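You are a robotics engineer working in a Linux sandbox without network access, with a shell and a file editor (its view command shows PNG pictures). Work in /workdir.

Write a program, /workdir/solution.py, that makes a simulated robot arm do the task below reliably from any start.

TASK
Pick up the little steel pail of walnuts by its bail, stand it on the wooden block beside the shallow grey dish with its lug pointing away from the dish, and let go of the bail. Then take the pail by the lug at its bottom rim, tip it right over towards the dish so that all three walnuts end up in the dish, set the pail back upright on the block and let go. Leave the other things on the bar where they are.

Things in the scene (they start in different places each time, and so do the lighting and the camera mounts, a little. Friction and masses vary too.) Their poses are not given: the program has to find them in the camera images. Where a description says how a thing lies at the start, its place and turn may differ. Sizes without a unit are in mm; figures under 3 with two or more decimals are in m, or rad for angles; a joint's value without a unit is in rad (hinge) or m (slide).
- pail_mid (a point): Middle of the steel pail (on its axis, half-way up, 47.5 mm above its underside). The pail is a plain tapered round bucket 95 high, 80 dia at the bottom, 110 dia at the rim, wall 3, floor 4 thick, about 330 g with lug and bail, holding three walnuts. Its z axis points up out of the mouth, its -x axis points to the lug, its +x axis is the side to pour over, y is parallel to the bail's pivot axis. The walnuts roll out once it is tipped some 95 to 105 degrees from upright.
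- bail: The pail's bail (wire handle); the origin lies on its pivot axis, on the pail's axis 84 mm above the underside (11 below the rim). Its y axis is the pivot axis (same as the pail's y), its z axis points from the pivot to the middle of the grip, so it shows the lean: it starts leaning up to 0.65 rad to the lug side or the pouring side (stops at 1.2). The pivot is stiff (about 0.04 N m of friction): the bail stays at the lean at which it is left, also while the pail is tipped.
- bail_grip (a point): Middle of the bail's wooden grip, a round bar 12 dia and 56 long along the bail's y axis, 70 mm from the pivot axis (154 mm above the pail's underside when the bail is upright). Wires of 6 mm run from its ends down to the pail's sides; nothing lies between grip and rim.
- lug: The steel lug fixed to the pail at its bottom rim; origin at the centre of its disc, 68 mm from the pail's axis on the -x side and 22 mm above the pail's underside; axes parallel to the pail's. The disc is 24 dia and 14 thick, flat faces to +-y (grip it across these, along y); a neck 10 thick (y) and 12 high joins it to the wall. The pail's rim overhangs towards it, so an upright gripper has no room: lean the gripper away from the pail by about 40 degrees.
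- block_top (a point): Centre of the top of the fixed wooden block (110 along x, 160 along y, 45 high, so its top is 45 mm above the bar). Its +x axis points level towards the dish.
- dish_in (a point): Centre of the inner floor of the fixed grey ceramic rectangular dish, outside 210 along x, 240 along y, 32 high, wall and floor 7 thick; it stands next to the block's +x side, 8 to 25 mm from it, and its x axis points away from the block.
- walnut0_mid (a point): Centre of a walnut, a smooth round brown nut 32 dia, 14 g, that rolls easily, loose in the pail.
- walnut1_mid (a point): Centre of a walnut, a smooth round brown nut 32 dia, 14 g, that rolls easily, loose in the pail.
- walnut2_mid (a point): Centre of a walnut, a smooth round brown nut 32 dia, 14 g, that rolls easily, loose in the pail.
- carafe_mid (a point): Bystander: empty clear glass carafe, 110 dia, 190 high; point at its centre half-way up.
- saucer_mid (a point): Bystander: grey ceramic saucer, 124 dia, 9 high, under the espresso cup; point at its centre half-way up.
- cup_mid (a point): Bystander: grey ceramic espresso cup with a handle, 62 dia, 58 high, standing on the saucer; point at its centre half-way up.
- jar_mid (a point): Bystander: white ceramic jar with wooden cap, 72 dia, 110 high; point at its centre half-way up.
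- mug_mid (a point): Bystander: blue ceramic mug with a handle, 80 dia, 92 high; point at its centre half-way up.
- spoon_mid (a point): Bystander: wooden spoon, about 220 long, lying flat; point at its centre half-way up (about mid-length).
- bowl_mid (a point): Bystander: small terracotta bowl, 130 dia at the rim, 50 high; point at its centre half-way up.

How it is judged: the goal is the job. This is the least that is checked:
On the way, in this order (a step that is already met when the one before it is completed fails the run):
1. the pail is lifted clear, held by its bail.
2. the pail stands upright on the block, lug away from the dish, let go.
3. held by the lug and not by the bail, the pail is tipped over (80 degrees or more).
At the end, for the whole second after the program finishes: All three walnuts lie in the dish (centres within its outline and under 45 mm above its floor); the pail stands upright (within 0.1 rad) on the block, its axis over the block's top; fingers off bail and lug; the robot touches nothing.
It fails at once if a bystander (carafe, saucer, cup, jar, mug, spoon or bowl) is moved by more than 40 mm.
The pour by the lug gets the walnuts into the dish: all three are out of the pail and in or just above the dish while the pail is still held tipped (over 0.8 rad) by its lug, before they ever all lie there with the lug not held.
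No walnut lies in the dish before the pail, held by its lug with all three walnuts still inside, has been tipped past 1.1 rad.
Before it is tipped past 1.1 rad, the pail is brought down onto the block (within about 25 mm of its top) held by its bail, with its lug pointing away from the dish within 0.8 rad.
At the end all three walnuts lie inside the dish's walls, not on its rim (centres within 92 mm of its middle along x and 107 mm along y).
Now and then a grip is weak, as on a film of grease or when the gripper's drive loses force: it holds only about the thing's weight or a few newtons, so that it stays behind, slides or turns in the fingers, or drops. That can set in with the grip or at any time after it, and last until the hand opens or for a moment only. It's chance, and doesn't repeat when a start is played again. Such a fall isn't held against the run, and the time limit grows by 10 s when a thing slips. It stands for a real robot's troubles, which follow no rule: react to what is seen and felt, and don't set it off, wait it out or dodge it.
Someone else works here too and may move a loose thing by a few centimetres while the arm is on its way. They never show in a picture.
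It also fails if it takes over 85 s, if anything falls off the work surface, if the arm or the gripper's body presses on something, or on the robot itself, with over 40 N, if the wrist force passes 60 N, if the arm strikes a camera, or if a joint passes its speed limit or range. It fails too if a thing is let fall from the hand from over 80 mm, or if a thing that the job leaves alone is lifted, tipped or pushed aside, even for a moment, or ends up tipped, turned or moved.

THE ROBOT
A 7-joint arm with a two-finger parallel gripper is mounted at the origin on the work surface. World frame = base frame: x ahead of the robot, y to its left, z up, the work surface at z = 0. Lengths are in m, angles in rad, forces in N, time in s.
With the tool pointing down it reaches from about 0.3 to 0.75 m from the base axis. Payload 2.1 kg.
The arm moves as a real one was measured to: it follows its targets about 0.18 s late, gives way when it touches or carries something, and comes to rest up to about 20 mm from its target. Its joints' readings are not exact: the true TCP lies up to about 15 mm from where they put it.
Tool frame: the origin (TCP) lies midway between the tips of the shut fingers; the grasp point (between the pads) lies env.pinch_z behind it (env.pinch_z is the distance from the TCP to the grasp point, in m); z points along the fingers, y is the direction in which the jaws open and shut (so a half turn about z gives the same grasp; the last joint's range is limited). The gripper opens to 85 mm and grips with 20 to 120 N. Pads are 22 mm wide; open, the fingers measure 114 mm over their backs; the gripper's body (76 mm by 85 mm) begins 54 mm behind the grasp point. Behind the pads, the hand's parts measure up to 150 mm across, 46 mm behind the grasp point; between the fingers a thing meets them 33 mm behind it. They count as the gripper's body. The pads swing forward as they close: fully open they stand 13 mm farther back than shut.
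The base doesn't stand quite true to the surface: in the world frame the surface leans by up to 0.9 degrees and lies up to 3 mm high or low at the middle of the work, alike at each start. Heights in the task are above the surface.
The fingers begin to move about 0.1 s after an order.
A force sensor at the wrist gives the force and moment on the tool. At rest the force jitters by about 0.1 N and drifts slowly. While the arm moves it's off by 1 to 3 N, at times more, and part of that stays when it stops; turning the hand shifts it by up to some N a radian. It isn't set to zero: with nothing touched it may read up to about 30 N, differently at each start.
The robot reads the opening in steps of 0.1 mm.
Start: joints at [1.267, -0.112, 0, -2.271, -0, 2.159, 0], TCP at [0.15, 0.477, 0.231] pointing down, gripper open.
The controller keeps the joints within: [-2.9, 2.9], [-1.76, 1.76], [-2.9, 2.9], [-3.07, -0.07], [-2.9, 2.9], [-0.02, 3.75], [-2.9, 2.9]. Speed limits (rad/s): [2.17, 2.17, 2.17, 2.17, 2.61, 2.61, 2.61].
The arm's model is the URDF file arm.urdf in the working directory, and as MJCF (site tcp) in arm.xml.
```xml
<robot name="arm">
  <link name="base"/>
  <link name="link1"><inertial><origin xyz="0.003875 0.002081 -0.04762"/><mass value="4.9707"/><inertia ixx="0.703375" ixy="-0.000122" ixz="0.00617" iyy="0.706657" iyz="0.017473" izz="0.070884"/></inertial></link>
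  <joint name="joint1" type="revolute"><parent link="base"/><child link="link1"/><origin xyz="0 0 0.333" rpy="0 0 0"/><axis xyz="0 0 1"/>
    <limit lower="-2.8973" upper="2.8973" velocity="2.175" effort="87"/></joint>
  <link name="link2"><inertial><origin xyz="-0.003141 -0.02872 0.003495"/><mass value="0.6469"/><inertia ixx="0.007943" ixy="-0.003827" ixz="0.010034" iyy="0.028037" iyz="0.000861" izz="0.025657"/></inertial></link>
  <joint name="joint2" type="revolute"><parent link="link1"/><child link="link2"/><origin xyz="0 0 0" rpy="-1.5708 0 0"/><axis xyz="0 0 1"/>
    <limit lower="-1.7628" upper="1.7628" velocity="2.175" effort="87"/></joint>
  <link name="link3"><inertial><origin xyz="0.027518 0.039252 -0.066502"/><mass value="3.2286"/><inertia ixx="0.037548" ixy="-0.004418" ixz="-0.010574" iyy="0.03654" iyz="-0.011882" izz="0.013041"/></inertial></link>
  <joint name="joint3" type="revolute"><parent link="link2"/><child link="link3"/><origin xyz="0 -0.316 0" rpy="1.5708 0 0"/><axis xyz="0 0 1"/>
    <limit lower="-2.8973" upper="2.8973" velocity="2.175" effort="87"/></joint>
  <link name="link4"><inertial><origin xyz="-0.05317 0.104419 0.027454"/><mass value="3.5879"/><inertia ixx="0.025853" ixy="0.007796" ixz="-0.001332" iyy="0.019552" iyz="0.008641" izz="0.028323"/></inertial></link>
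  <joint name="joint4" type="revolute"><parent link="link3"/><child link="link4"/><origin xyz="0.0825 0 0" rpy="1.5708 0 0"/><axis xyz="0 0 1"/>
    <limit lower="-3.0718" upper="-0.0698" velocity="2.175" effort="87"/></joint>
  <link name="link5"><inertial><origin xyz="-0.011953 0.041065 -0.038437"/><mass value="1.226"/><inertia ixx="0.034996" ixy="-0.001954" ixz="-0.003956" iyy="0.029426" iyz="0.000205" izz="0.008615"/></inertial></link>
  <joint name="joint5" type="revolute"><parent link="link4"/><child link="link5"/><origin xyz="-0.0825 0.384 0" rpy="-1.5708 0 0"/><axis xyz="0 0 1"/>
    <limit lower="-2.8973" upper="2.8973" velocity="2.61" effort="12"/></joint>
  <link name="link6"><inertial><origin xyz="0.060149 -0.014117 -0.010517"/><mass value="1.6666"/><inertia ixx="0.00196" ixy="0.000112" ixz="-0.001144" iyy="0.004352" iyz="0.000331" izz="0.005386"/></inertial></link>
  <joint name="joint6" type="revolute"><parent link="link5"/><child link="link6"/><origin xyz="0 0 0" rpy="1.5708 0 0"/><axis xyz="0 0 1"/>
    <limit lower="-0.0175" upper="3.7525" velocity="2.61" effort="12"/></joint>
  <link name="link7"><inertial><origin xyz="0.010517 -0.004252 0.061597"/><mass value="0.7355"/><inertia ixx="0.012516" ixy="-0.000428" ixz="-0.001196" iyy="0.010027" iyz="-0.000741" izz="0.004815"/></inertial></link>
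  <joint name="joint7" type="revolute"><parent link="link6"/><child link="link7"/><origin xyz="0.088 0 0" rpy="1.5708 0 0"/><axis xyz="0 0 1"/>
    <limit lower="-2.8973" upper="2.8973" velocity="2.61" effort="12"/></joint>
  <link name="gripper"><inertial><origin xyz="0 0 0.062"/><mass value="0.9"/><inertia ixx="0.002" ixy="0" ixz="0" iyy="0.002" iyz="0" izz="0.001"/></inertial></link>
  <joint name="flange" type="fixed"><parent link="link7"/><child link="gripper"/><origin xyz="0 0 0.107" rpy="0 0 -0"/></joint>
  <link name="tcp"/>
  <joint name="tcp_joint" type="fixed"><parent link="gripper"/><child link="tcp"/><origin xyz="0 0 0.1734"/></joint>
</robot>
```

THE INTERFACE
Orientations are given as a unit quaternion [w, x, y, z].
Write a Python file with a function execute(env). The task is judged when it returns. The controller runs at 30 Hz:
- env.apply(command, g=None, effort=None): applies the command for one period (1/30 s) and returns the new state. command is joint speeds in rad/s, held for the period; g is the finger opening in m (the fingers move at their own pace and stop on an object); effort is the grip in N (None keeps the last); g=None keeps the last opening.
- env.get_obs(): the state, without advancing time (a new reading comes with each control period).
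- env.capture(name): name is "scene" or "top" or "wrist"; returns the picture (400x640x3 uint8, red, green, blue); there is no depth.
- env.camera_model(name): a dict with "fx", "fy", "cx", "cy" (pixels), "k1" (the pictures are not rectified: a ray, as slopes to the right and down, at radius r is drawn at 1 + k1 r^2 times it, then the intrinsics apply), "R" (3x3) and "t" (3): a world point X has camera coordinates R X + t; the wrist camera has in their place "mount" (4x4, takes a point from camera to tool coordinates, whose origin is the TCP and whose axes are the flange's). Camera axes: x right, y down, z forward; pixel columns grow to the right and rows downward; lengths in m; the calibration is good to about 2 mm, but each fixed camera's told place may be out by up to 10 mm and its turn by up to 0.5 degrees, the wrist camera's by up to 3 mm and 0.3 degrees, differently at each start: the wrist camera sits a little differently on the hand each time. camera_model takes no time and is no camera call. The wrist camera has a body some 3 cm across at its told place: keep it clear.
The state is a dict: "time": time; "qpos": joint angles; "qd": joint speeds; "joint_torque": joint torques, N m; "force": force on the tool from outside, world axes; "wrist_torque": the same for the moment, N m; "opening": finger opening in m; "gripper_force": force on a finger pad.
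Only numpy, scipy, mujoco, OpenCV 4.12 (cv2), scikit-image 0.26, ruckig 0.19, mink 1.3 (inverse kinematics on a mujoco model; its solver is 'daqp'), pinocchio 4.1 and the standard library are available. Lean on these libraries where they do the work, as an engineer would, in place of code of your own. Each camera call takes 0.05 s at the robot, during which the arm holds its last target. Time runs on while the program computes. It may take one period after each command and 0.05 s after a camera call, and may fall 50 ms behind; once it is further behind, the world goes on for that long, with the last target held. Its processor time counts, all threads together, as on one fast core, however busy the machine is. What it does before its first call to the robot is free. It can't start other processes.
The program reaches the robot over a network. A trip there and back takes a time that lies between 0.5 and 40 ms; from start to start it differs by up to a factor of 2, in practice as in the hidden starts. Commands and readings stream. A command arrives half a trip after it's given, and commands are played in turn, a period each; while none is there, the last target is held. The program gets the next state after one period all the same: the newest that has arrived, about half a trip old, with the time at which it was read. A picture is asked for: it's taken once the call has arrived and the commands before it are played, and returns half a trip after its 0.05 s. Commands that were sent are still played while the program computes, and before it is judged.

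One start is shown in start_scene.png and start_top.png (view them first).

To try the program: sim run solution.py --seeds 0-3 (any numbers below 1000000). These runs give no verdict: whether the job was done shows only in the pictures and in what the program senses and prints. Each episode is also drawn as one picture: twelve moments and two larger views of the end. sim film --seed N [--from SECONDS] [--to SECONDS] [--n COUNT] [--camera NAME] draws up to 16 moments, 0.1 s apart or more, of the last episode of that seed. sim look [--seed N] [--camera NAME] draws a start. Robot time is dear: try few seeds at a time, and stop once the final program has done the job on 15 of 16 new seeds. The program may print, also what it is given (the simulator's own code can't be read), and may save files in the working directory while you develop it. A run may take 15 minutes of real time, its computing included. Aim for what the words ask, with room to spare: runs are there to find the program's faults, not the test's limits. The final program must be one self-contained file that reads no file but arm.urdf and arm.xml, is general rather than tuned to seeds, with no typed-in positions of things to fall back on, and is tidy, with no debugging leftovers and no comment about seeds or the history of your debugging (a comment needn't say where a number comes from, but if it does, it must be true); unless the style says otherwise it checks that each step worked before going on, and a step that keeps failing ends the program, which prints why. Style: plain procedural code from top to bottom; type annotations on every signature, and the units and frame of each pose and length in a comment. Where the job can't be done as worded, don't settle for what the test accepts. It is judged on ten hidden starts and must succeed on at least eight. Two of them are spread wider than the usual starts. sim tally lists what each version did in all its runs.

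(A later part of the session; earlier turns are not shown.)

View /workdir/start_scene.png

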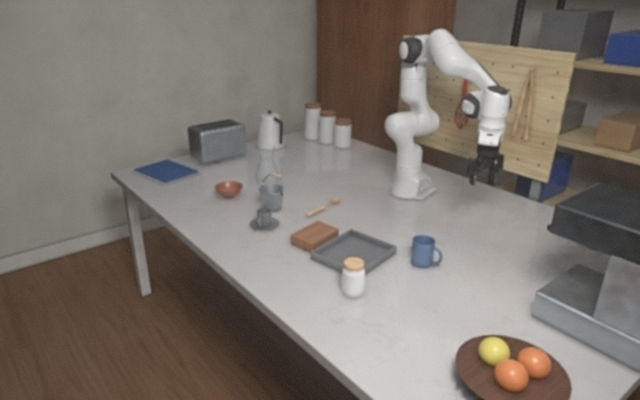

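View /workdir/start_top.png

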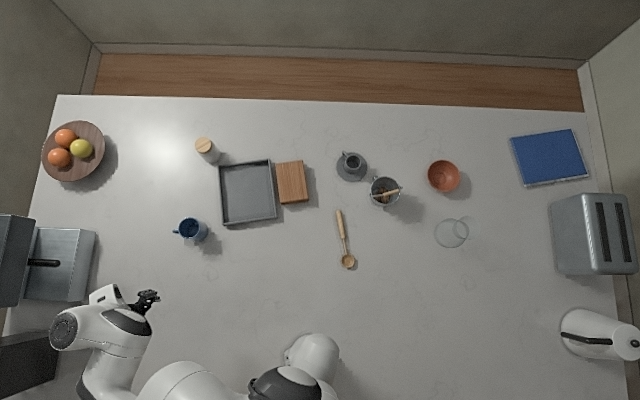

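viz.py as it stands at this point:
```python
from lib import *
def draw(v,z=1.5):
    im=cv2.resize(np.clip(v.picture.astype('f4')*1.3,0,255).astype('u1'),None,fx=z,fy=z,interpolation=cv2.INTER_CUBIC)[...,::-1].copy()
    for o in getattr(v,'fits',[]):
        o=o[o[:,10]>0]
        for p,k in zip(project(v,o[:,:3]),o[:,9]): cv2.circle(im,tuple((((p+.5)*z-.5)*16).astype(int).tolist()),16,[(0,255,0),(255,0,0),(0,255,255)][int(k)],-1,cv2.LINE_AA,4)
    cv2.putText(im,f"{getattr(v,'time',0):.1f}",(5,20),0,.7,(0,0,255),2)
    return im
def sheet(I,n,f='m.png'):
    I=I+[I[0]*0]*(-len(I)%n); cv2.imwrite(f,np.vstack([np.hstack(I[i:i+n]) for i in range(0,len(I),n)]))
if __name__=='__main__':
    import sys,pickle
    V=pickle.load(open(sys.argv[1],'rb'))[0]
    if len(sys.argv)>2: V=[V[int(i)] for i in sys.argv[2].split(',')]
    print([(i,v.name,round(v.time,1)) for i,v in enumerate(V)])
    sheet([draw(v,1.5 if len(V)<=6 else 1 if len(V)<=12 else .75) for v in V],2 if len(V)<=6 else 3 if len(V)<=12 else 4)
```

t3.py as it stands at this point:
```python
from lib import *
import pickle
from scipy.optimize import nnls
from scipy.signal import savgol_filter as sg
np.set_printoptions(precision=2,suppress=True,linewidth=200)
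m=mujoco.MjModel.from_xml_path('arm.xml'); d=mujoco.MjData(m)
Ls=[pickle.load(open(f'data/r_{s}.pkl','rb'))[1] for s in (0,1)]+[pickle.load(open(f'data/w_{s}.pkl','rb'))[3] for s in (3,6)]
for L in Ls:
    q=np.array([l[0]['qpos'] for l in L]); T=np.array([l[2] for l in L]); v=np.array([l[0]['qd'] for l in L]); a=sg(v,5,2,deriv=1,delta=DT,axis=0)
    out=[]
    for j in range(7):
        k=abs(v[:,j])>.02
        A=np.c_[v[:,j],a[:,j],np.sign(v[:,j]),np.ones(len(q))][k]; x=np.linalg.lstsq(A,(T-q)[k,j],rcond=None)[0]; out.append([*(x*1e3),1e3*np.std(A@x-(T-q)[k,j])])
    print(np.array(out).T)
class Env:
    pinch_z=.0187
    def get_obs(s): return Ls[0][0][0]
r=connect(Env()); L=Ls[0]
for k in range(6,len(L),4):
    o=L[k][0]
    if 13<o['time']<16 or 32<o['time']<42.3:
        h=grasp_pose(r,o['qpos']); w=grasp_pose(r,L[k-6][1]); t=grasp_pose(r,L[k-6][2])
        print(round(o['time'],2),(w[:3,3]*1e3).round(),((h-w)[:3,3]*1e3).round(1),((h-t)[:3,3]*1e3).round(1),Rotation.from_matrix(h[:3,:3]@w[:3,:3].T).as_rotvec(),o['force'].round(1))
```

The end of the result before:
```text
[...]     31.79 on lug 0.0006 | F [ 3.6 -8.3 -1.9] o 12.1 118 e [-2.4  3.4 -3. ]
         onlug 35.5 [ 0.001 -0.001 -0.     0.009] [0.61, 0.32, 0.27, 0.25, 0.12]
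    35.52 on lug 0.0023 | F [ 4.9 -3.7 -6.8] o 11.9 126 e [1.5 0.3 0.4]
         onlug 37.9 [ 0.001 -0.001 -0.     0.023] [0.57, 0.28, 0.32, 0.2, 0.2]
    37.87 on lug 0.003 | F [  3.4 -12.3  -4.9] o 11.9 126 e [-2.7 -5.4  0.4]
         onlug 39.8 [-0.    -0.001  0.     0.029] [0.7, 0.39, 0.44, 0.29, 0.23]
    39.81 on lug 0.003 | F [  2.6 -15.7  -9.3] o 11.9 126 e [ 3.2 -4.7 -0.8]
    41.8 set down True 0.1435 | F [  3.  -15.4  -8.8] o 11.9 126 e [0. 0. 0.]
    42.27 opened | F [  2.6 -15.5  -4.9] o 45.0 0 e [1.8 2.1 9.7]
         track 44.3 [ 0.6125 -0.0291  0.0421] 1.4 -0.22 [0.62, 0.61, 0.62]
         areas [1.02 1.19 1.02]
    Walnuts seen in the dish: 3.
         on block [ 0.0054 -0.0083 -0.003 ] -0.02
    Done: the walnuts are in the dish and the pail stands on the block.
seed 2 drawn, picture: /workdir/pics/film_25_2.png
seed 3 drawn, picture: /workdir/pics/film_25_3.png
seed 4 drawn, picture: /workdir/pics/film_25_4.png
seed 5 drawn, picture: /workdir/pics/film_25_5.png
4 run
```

```bash
cd /workdir; cat > t3.py <<'E'
from viz import *
import pickle
np.set_printoptions(precision=2,suppress=True,linewidth=200)
R=[pickle.load(open(f'data/r_{s}.pkl','rb')) for s in (2,3,4,5)]
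class Env:
    pinch_z=.0187
    def get_obs(s): return R[0][1][0][0]
r=connect(Env()); L=R[3][1]
for k in range(6,len(L),4):
    o=L[k][0]
    if 17<o['time']<21 or 29.4<o['time']<41.8:
        h=grasp_pose(r,o['qpos']); w=grasp_pose(r,L[k-6][1])
        print(round(o['time'],2),(w[:3,3]*1e3).round(),((h-w)[:3,3]*1e3).round(1),Rotation.from_matrix(h[:3,:3]@w[:3,:3].T).as_rotvec(),o['force'].round(1))
I=[]
for V,_ in R:
    B=fit_block(V[0],spot_block(V[0]))[0] if not setattr(V[0],'picture',V[0].picture.astype('f4')) else 0
    x,y=np.mgrid[-.02:.3:.0008,-.16:.16:.0008]
    I.append(sample(V[-1].picture,project(V[-1],transform(B,np.stack([x,y,x*0-.022],-1))))[...,::-1])
I+=[cv2.cvtColor(np.clip(warmth(i[...,::-1].astype('f4'))*255,0,255).astype('u1'),cv2.COLOR_GRAY2BGR) for i in I]
sheet(I,4)
E
python t3.py
```

View /workdir/m.png

```text
17.04 [609. -19. 212.] [-1.7  1.4  5.1] [ 0.   -0.01  0.01] [ 5.1 -6.9 -5. ]
17.44 [609. -19. 212.] [-4.1  1.1  2. ] [-0.   -0.    0.02] [ 5.  -6.8 -5.1]
17.57 [609. -19. 212.] [-4.1  1.1  2. ] [-0.   -0.    0.02] [ 5.1 -6.9 -5.1]
17.71 [609. -19. 212.] [-5.1  0.6 -0.9] [-0.    0.    0.02] [ 5.3 -6.6 -4.9]
17.84 [609. -19. 209.] [ -7.4  -2.2 -10.1] [-0.    0.02  0.01] [ 4.6 -7.4 -6.3]
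17.98 [609. -19. 205.] [-5.6 -2.7 -8.7] [-0.    0.02  0.01] [ 3.9 -6.2  2.5]
18.11 [609. -19. 204.] [-5.  -3.  -7.6] [-0.    0.02  0.01] [ 4.5 -6.3 -0.3]
18.24 [609. -19. 204.] [-4.4 -3.4 -7.5] [-0.    0.01  0.01] [ 4.3 -6.7 -3. ]
18.38 [609. -19. 204.] [-3.7 -3.7 -7.5] [-0.    0.01  0.01] [ 4.7 -6.6 -3.8]
18.51 [609. -19. 204.] [-3.4 -3.6 -7.5] [-0.    0.01  0.01] [ 4.6 -7.2 -3.5]
18.64 [609. -19. 204.] [-3.4 -3.6 -6.9] [-0.    0.01  0.01] [ 4.4 -6.7 -2.1]
18.77 [609. -19. 202.] [-3.3 -3.5 -5.1] [-0.    0.01  0.01] [ 4.  -6.8 -0.2]
18.91 [609. -19. 199.] [-2.9 -3.4 -2.2] [-0.    0.01  0.01] [ 3.4 -6.5  1.3]
19.04 [609. -19. 195.] [-2.3 -3.2  1. ] [-0.    0.01  0.01] [ 3.3 -6.4  2.5]
19.18 [609. -19. 193.] [-1.6 -3.2  3.9] [-0.    0.    0.01] [ 4.8 -7.  -5.7]
19.31 [609. -19. 195.] [ 2.8 -3.3  6.4] [ 0.   -0.01  0.  ] [ 5.3 -7.1 -5.5]
19.44 [609. -19. 197.] [ 8.3 -3.  10.7] [ 0.   -0.02  0.  ] [ 5.3 -7.2 -4.3]
19.57 [609. -19. 197.] [ 9.9 -2.7 12.5] [ 0.   -0.02  0.  ] [ 5.2 -6.9 -5.1]
19.71 [618. -22. 209.] [ 0.8 -0.2  0.9] [ 0. -0. -0.] [ 5.  -6.1 -5.7]
19.84 [618. -23. 209.] [ 0.5 -2.2  0.4] [ 0.    0.   -0.02] [ 5.1 -6.9 -5.1]
19.98 [618. -26. 209.] [-0.5 -1.6 -2.2] [-0.    0.01 -0.03] [ 5.4 -7.2 -5.1]
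20.11 [617. -31. 210.] [-3.   0.  -6.4] [-0.    0.02 -0.03] [ 4.8 -8.  -3.6]
20.24 [616. -37. 210.] [-4.7  0.4 -8.1] [-0.    0.03 -0.02] [ 5.1 -7.5 -2.8]
20.38 [615. -42. 210.] [-5.2 -1.3 -7.5] [-0.01  0.02 -0.02] [ 4.9 -8.9 -3.4]
20.51 [614. -48. 209.] [-5.6 -3.3 -6.8] [-0.01  0.02 -0.02] [ 4.9 -9.5 -4.1]
20.64 [614. -52. 208.] [-4.8 -6.3 -6.2] [-0.01  0.02 -0.02] [  3.9 -11.2  -4.6]
20.77 [613. -54. 208.] [-3.5 -8.9 -5.8] [-0.01  0.01 -0.03] [  4.2 -11.3  -4.8]
20.91 [613. -54. 207.] [-1.8 -8.2 -4.6] [-0.    0.01 -0.03] [  3.9 -10.4  -0.8]
29.73 [ 592. -103.   82.] [-3.5 -0.5 -0.4] [-0.    0.    0.01] [  3.  -15.8  -9.2]
29.86 [ 592. -103.   82.] [-2.9 -0.6 -0.5] [-0.    0.    0.01] [  2.7 -15.7  -9.3]
29.99 [ 592. -102.   84.] [ 1.1 -1.8 -2. ] [-0.01 -0.01 -0.  ] [  3.6 -15.3  -9.3]
30.12 [ 592. -100.   90.] [ 3.9 -4.  -3.8] [-0.   -0.01 -0.02] [  3. -15. -10.]
30.26 [593. -97.  98.] [ 4.8 -5.2 -3. ] [ 0.   -0.01 -0.02] [  3.6 -15.4  -7.5]
30.39 [593. -92. 107.] [ 4.8 -2.3  0.9] [ 0.01 -0.   -0.02] [  2.1 -13.6  -7.2]
30.52 [594. -85. 115.] [3.4 2.3 4.8] [ 0.01 -0.   -0.01] [  3.7 -13.5  -6.6]
30.66 [596. -78. 124.] [0.8 5.2 5.2] [ 0.01  0.   -0.01] [  4.2 -12.4  -5.8]
30.79 [597. -70. 133.] [-1.8  5.3  4.3] [ 0.01  0.   -0.01] [  3.9 -12.4  -5.6]
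30.93 [598. -61. 141.] [-2.7  3.7  4.8] [ 0.01  0.01 -0.  ] [  2.4 -12.2  -5.6]
31.06 [600. -51. 148.] [-0.8  1.8  7.5] [ 0.   -0.01 -0.  ] [  3.7 -11.5  -3.5]
31.19 [601. -40. 153.] [-4.3  0.6  4.2] [ 0.  0. -0.] [  4.  -11.5  -4.2]
31.32 [603. -29. 158.] [-8.6 -0.3 -2.6] [ 0.01  0.01 -0.  ] [  5.2 -10.2  -4.4]
31.46 [604. -21. 160.] [-8.   1.2 -3.3] [0.   0.01 0.01] [ 4.4 -9.1 -2.7]
31.59 [605. -17. 161.] [-6.   4.1 -3.3] [-0.    0.01  0.01] [ 3.  -8.6 -1.5]
31.73 [605. -16. 161.] [-3.6  4.6 -3.2] [-0.01  0.01  0.01] [ 3.9 -8.1 -2.4]
32.09 [605. -16. 161.] [ 0.1 -0.4 -2.9] [-0.01  0.01  0.01] [ 3.7 -8.6 -2.6]
32.23 [605. -16. 161.] [ 0.2 -0.5 -2.8] [-0.01  0.01  0.  ] [ 3.8 -8.4 -3.2]
32.36 [605. -15. 161.] [ 0.8 -2.2 -2.7] [-0.01  0.   -0.  ] [ 4.2 -8.5 -4.4]
32.49 [606. -12. 162.] [ 1.2 -6.4 -2.6] [-0.   -0.   -0.01] [ 4.4 -9.4 -4.5]
32.62 [606.  -8. 163.] [ 0.9 -7.7 -2.3] [ 0.   -0.   -0.01] [ 4.5 -9.3 -4.8]
32.76 [607.  -3. 163.] [ 0.4 -3.9 -1.7] [ 0.01 -0.   -0.01] [ 5.2 -8.6 -6.2]
32.89 [608.   3. 163.] [-0.2  1.2 -0.9] [ 0.01 -0.   -0.  ] [ 4.2 -8.  -5.3]
33.02 [609.   8. 163.] [-0.5  4.3 -0.1] [ 0. -0. -0.] [ 4.  -6.8 -5. ]
33.16 [610.  13. 163.] [-0.4  4.6  0.3] [ 0. -0.  0.] [ 4.8 -6.7 -5.4]
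33.29 [611.  18. 164.] [-0.1  3.   0.4] [ 0. -0.  0.] [ 4.6 -7.  -4.8]
33.42 [611.  24. 164.] [0.3 1.3 0.3] [ 0. -0. -0.] [ 3.7 -7.7 -5.1]
33.56 [612.  29. 163.] [0.4 0.3 0.1] [ 0. -0. -0.] [ 4.2 -6.5 -5. ]
33.69 [613.  34. 163.] [0.4 0.2 0. ] [ 0. -0. -0.] [ 4.5 -6.1 -5.6]
33.83 [614.  39. 162.] [0.1 0.5 0. ] [ 0. -0. -0.] [ 4.5 -6.1 -5.4]
33.96 [614.  44. 161.] [0.1 1.1 0.3] [ 0. -0. -0.] [ 5.  -5.7 -5.3]
34.09 [615.  49. 160.] [0.  1.3 0.6] [ 0. -0. -0.] [ 4.7 -4.7 -5.3]
34.23 [616.  53. 159.] [-0.1  1.2  0.9] [ 0. -0. -0.] [ 4.6 -4.5 -5.3]
34.36 [617.  58. 159.] [-0.1  0.9  0.5] [ 0. -0. -0.] [ 4.2 -4.4 -6.1]
34.49 [617.  63. 159.] [-0.2  0.7  0.1] [ 0. -0. -0.] [ 5.1 -3.9 -6. ]
34.62 [618.  66. 159.] [-0.8  1.2 -0.9] [ 0. -0.  0.] [ 5.2 -3.9 -6.3]
34.76 [618.  69. 159.] [-1.4  2.5 -2.6] [0. 0. 0.] [ 5.1 -3.9 -6.6]
34.89 [618.  69. 159.] [-1.3  3.  -3.4] [-0.  0.  0.] [ 4.8 -3.6 -6.5]
35.02 [618.  69. 159.] [-0.3  2.  -2.1] [-0.01 -0.    0.  ] [ 5.1 -3.8 -7.1]
35.16 [618.  69. 159.] [ 0.9  0.8 -0.4] [-0.01 -0.01 -0.  ] [ 5.1 -3.8 -6.7]
35.29 [618.  69. 159.] [1.5 0.3 0.3] [-0.01 -0.01 -0.  ] [ 5.1 -3.9 -6.4]
35.42 [618.  69. 159.] [1.5 0.3 0.4] [-0.01 -0.01 -0.  ] [ 4.9 -3.7 -6.6]
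35.77 [618.  69. 159.] [1.5 0.3 0.4] [-0.01 -0.01 -0.  ] [ 4.9 -3.7 -6.8]
35.9 [618.  69. 159.] [1.6 0.2 0.5] [-0.01 -0.01 -0.  ] [ 4.9 -3.2 -7.2]
36.03 [618.  68. 159.] [ 2.1  0.2 -0.3] [-0.   -0.01 -0.01] [ 5.5 -2.9 -6.9]
36.17 [618.  63. 159.] [ 2.8  1.8 -3.3] [ 0. -0. -0.] [ 5.  -3.  -7.4]
36.3 [616.  54. 159.] [ 3.8  3.6 -4.1] [0.   0.02 0.01] [ 5.2 -3.4 -6.5]
36.43 [614.  43. 162.] [ 4.5  2.9 -2.1] [-0.    0.02  0.02] [ 6.  -4.8 -5.5]
36.57 [613.  32. 163.] [3.5 0.3 2. ] [-0.    0.02  0.02] [ 4.6 -5.2 -4. ]
36.7 [611.  20. 164.] [ 0.6 -1.8  4.2] [-0.    0.01  0.02] [ 4.4 -6.6 -4.5]
36.83 [609.   8. 163.] [-3.  -2.1  3.3] [-0.    0.01  0.01] [ 3.9 -7.5 -5. ]
36.97 [607.  -4. 163.] [-5.8 -1.   0.6] [-0.01  0.01  0.01] [ 4.2 -7.3 -4.5]
37.1 [605. -16. 161.] [-6.8  0.2 -1.4] [-0.01  0.01  0.01] [ 3.9 -9.  -5. ]
37.23 [603. -27. 158.] [-6.   0.3 -1.6] [-0.01  0.01  0.  ] [ 3.4 -9.6 -3. ]
37.37 [602. -38. 154.] [-4.1 -0.8 -0.3] [-0.01  0.    0.  ] [  4.1 -10.1  -5.7]
37.5 [600. -47. 150.] [-2.  -4.9  1.2] [-0.01  0.   -0.01] [  4.7 -11.9  -4.1]
37.63 [600. -52. 147.] [-2.4 -9.7  1.3] [-0.01  0.   -0.02] [  3.3 -12.7  -4.7]
37.77 [600. -53. 146.] [-3.1 -9.7  0.6] [-0.    0.   -0.02] [  3.2 -12.3  -4.8]
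38.14 [600. -53. 146.] [-1.9  1.4  0.5] [ 0.01 -0.   -0.01] [  3.8 -11.4  -5.1]
38.27 [600. -53. 146.] [-2.   1.5  0.5] [ 0.01 -0.   -0.01] [  4.1 -11.7  -4.8]
38.41 [599. -54. 146.] [-3.5  4.7 -1.4] [0.01 0.   0.  ] [  5.  -11.2  -4.6]
38.54 [599. -58. 142.] [-3.6  9.8 -2.4] [0.01 0.01 0.01] [  3.6 -12.4  -1.2]
38.67 [597. -66. 136.] [-3.2 11.4 -1.7] [0.   0.01 0.02] [  3.5 -11.4  -2.9]
38.81 [596. -75. 128.] [-1.1  7.2 -0.8] [-0.01 -0.    0.02] [  2.8 -12.6  -5. ]
38.94 [595. -83. 119.] [ 0.6  0.3 -0.2] [-0.01 -0.01  0.01] [  3.  -14.3  -6.6]
39.08 [594. -89. 110.] [ 1.5 -4.7 -0.5] [-0.01 -0.01  0.01] [  3.5 -15.3  -6.2]
39.21 [593. -95. 102.] [ 1.9 -6.1 -0.3] [-0.01 -0.01  0.  ] [  2.6 -15.1  -6.9]
39.34 [592. -99.  93.] [ 2.2 -6.2  0.3] [-0.01 -0.01 -0.  ] [  3.1 -14.5  -8.3]
39.48 [ 592. -102.   86.] [ 1.8 -7.8 -0.5] [-0.01 -0.01 -0.01] [  2.2 -16.2  -9. ]
39.61 [ 592. -103.   83.] [ 1.5 -9.1 -2.1] [-0.01 -0.01 -0.02] [  3.2 -15.6  -9.4]
39.74 [ 592. -103.   82.] [ 2.2 -7.  -1.9] [ 0.   -0.01 -0.01] [  2.3 -15.9  -9.4]
40.1 [ 592. -103.   82.] [5.4 0.3 1.1] [ 0.01 -0.01 -0.  ] [  2.9 -15.7  -9.1]
40.23 [ 592. -103.   82.] [5.4 0.4 1.1] [ 0.01 -0.01 -0.  ] [  3.1 -15.4  -8.8]
40.37 [ 592. -103.   82.] [5.3 0.4 1.1] [ 0.01 -0.01 -0.  ] [  2.8 -15.4  -8.8]
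40.5 [ 592. -103.   82.] [5.3 0.4 1.3] [ 0.01 -0.01 -0.  ] [  3.2 -15.6  -8.6]
40.63 [ 592. -103.   81.] [5.4 0.4 2.5] [ 0.01 -0.01 -0.  ] [  2.9 -15.1  -9. ]
40.77 [ 592. -103.   78.] [ 6.2 -1.   4.3] [ 0.   -0.01 -0.01] [  3.3 -15.5  -8.5]
40.9 [ 592. -103.   75.] [ 6.6 -2.2  5. ] [-0.   -0.01 -0.01] [  2.8 -15.3  -8.2]
41.03 [ 592. -103.   72.] [ 6.3 -2.2  4.5] [-0.   -0.01 -0.01] [  2.9 -15.8  -8.5]
41.17 [ 592. -103.   68.] [ 5.7 -1.5  3.7] [-0.   -0.01 -0.01] [  3.4 -15.4  -8.1]
41.3 [ 592. -103.   65.] [ 6.1 -0.9  6.5] [-0.   -0.01 -0.01] [  2.9 -15.8  -5.8]
41.43 [ 592. -103.   62.] [ 6.3 -0.8  9.8] [-0.   -0.01 -0.01] [  2.3 -15.4  -5.7]
41.57 [ 592. -103.   62.] [ 7.   0.1 10.4] [-0.   -0.01 -0.01] [  3.3 -16.   -8.9]
41.7 [ 592. -103.   65.] [6.6 2.6 7.9] [ 0.   -0.01 -0.  ] [  2.7 -15.5  -8.9]
block score 1.6999067
block score 1.6346698
block score 1.7201331
block score 1.6898121
```

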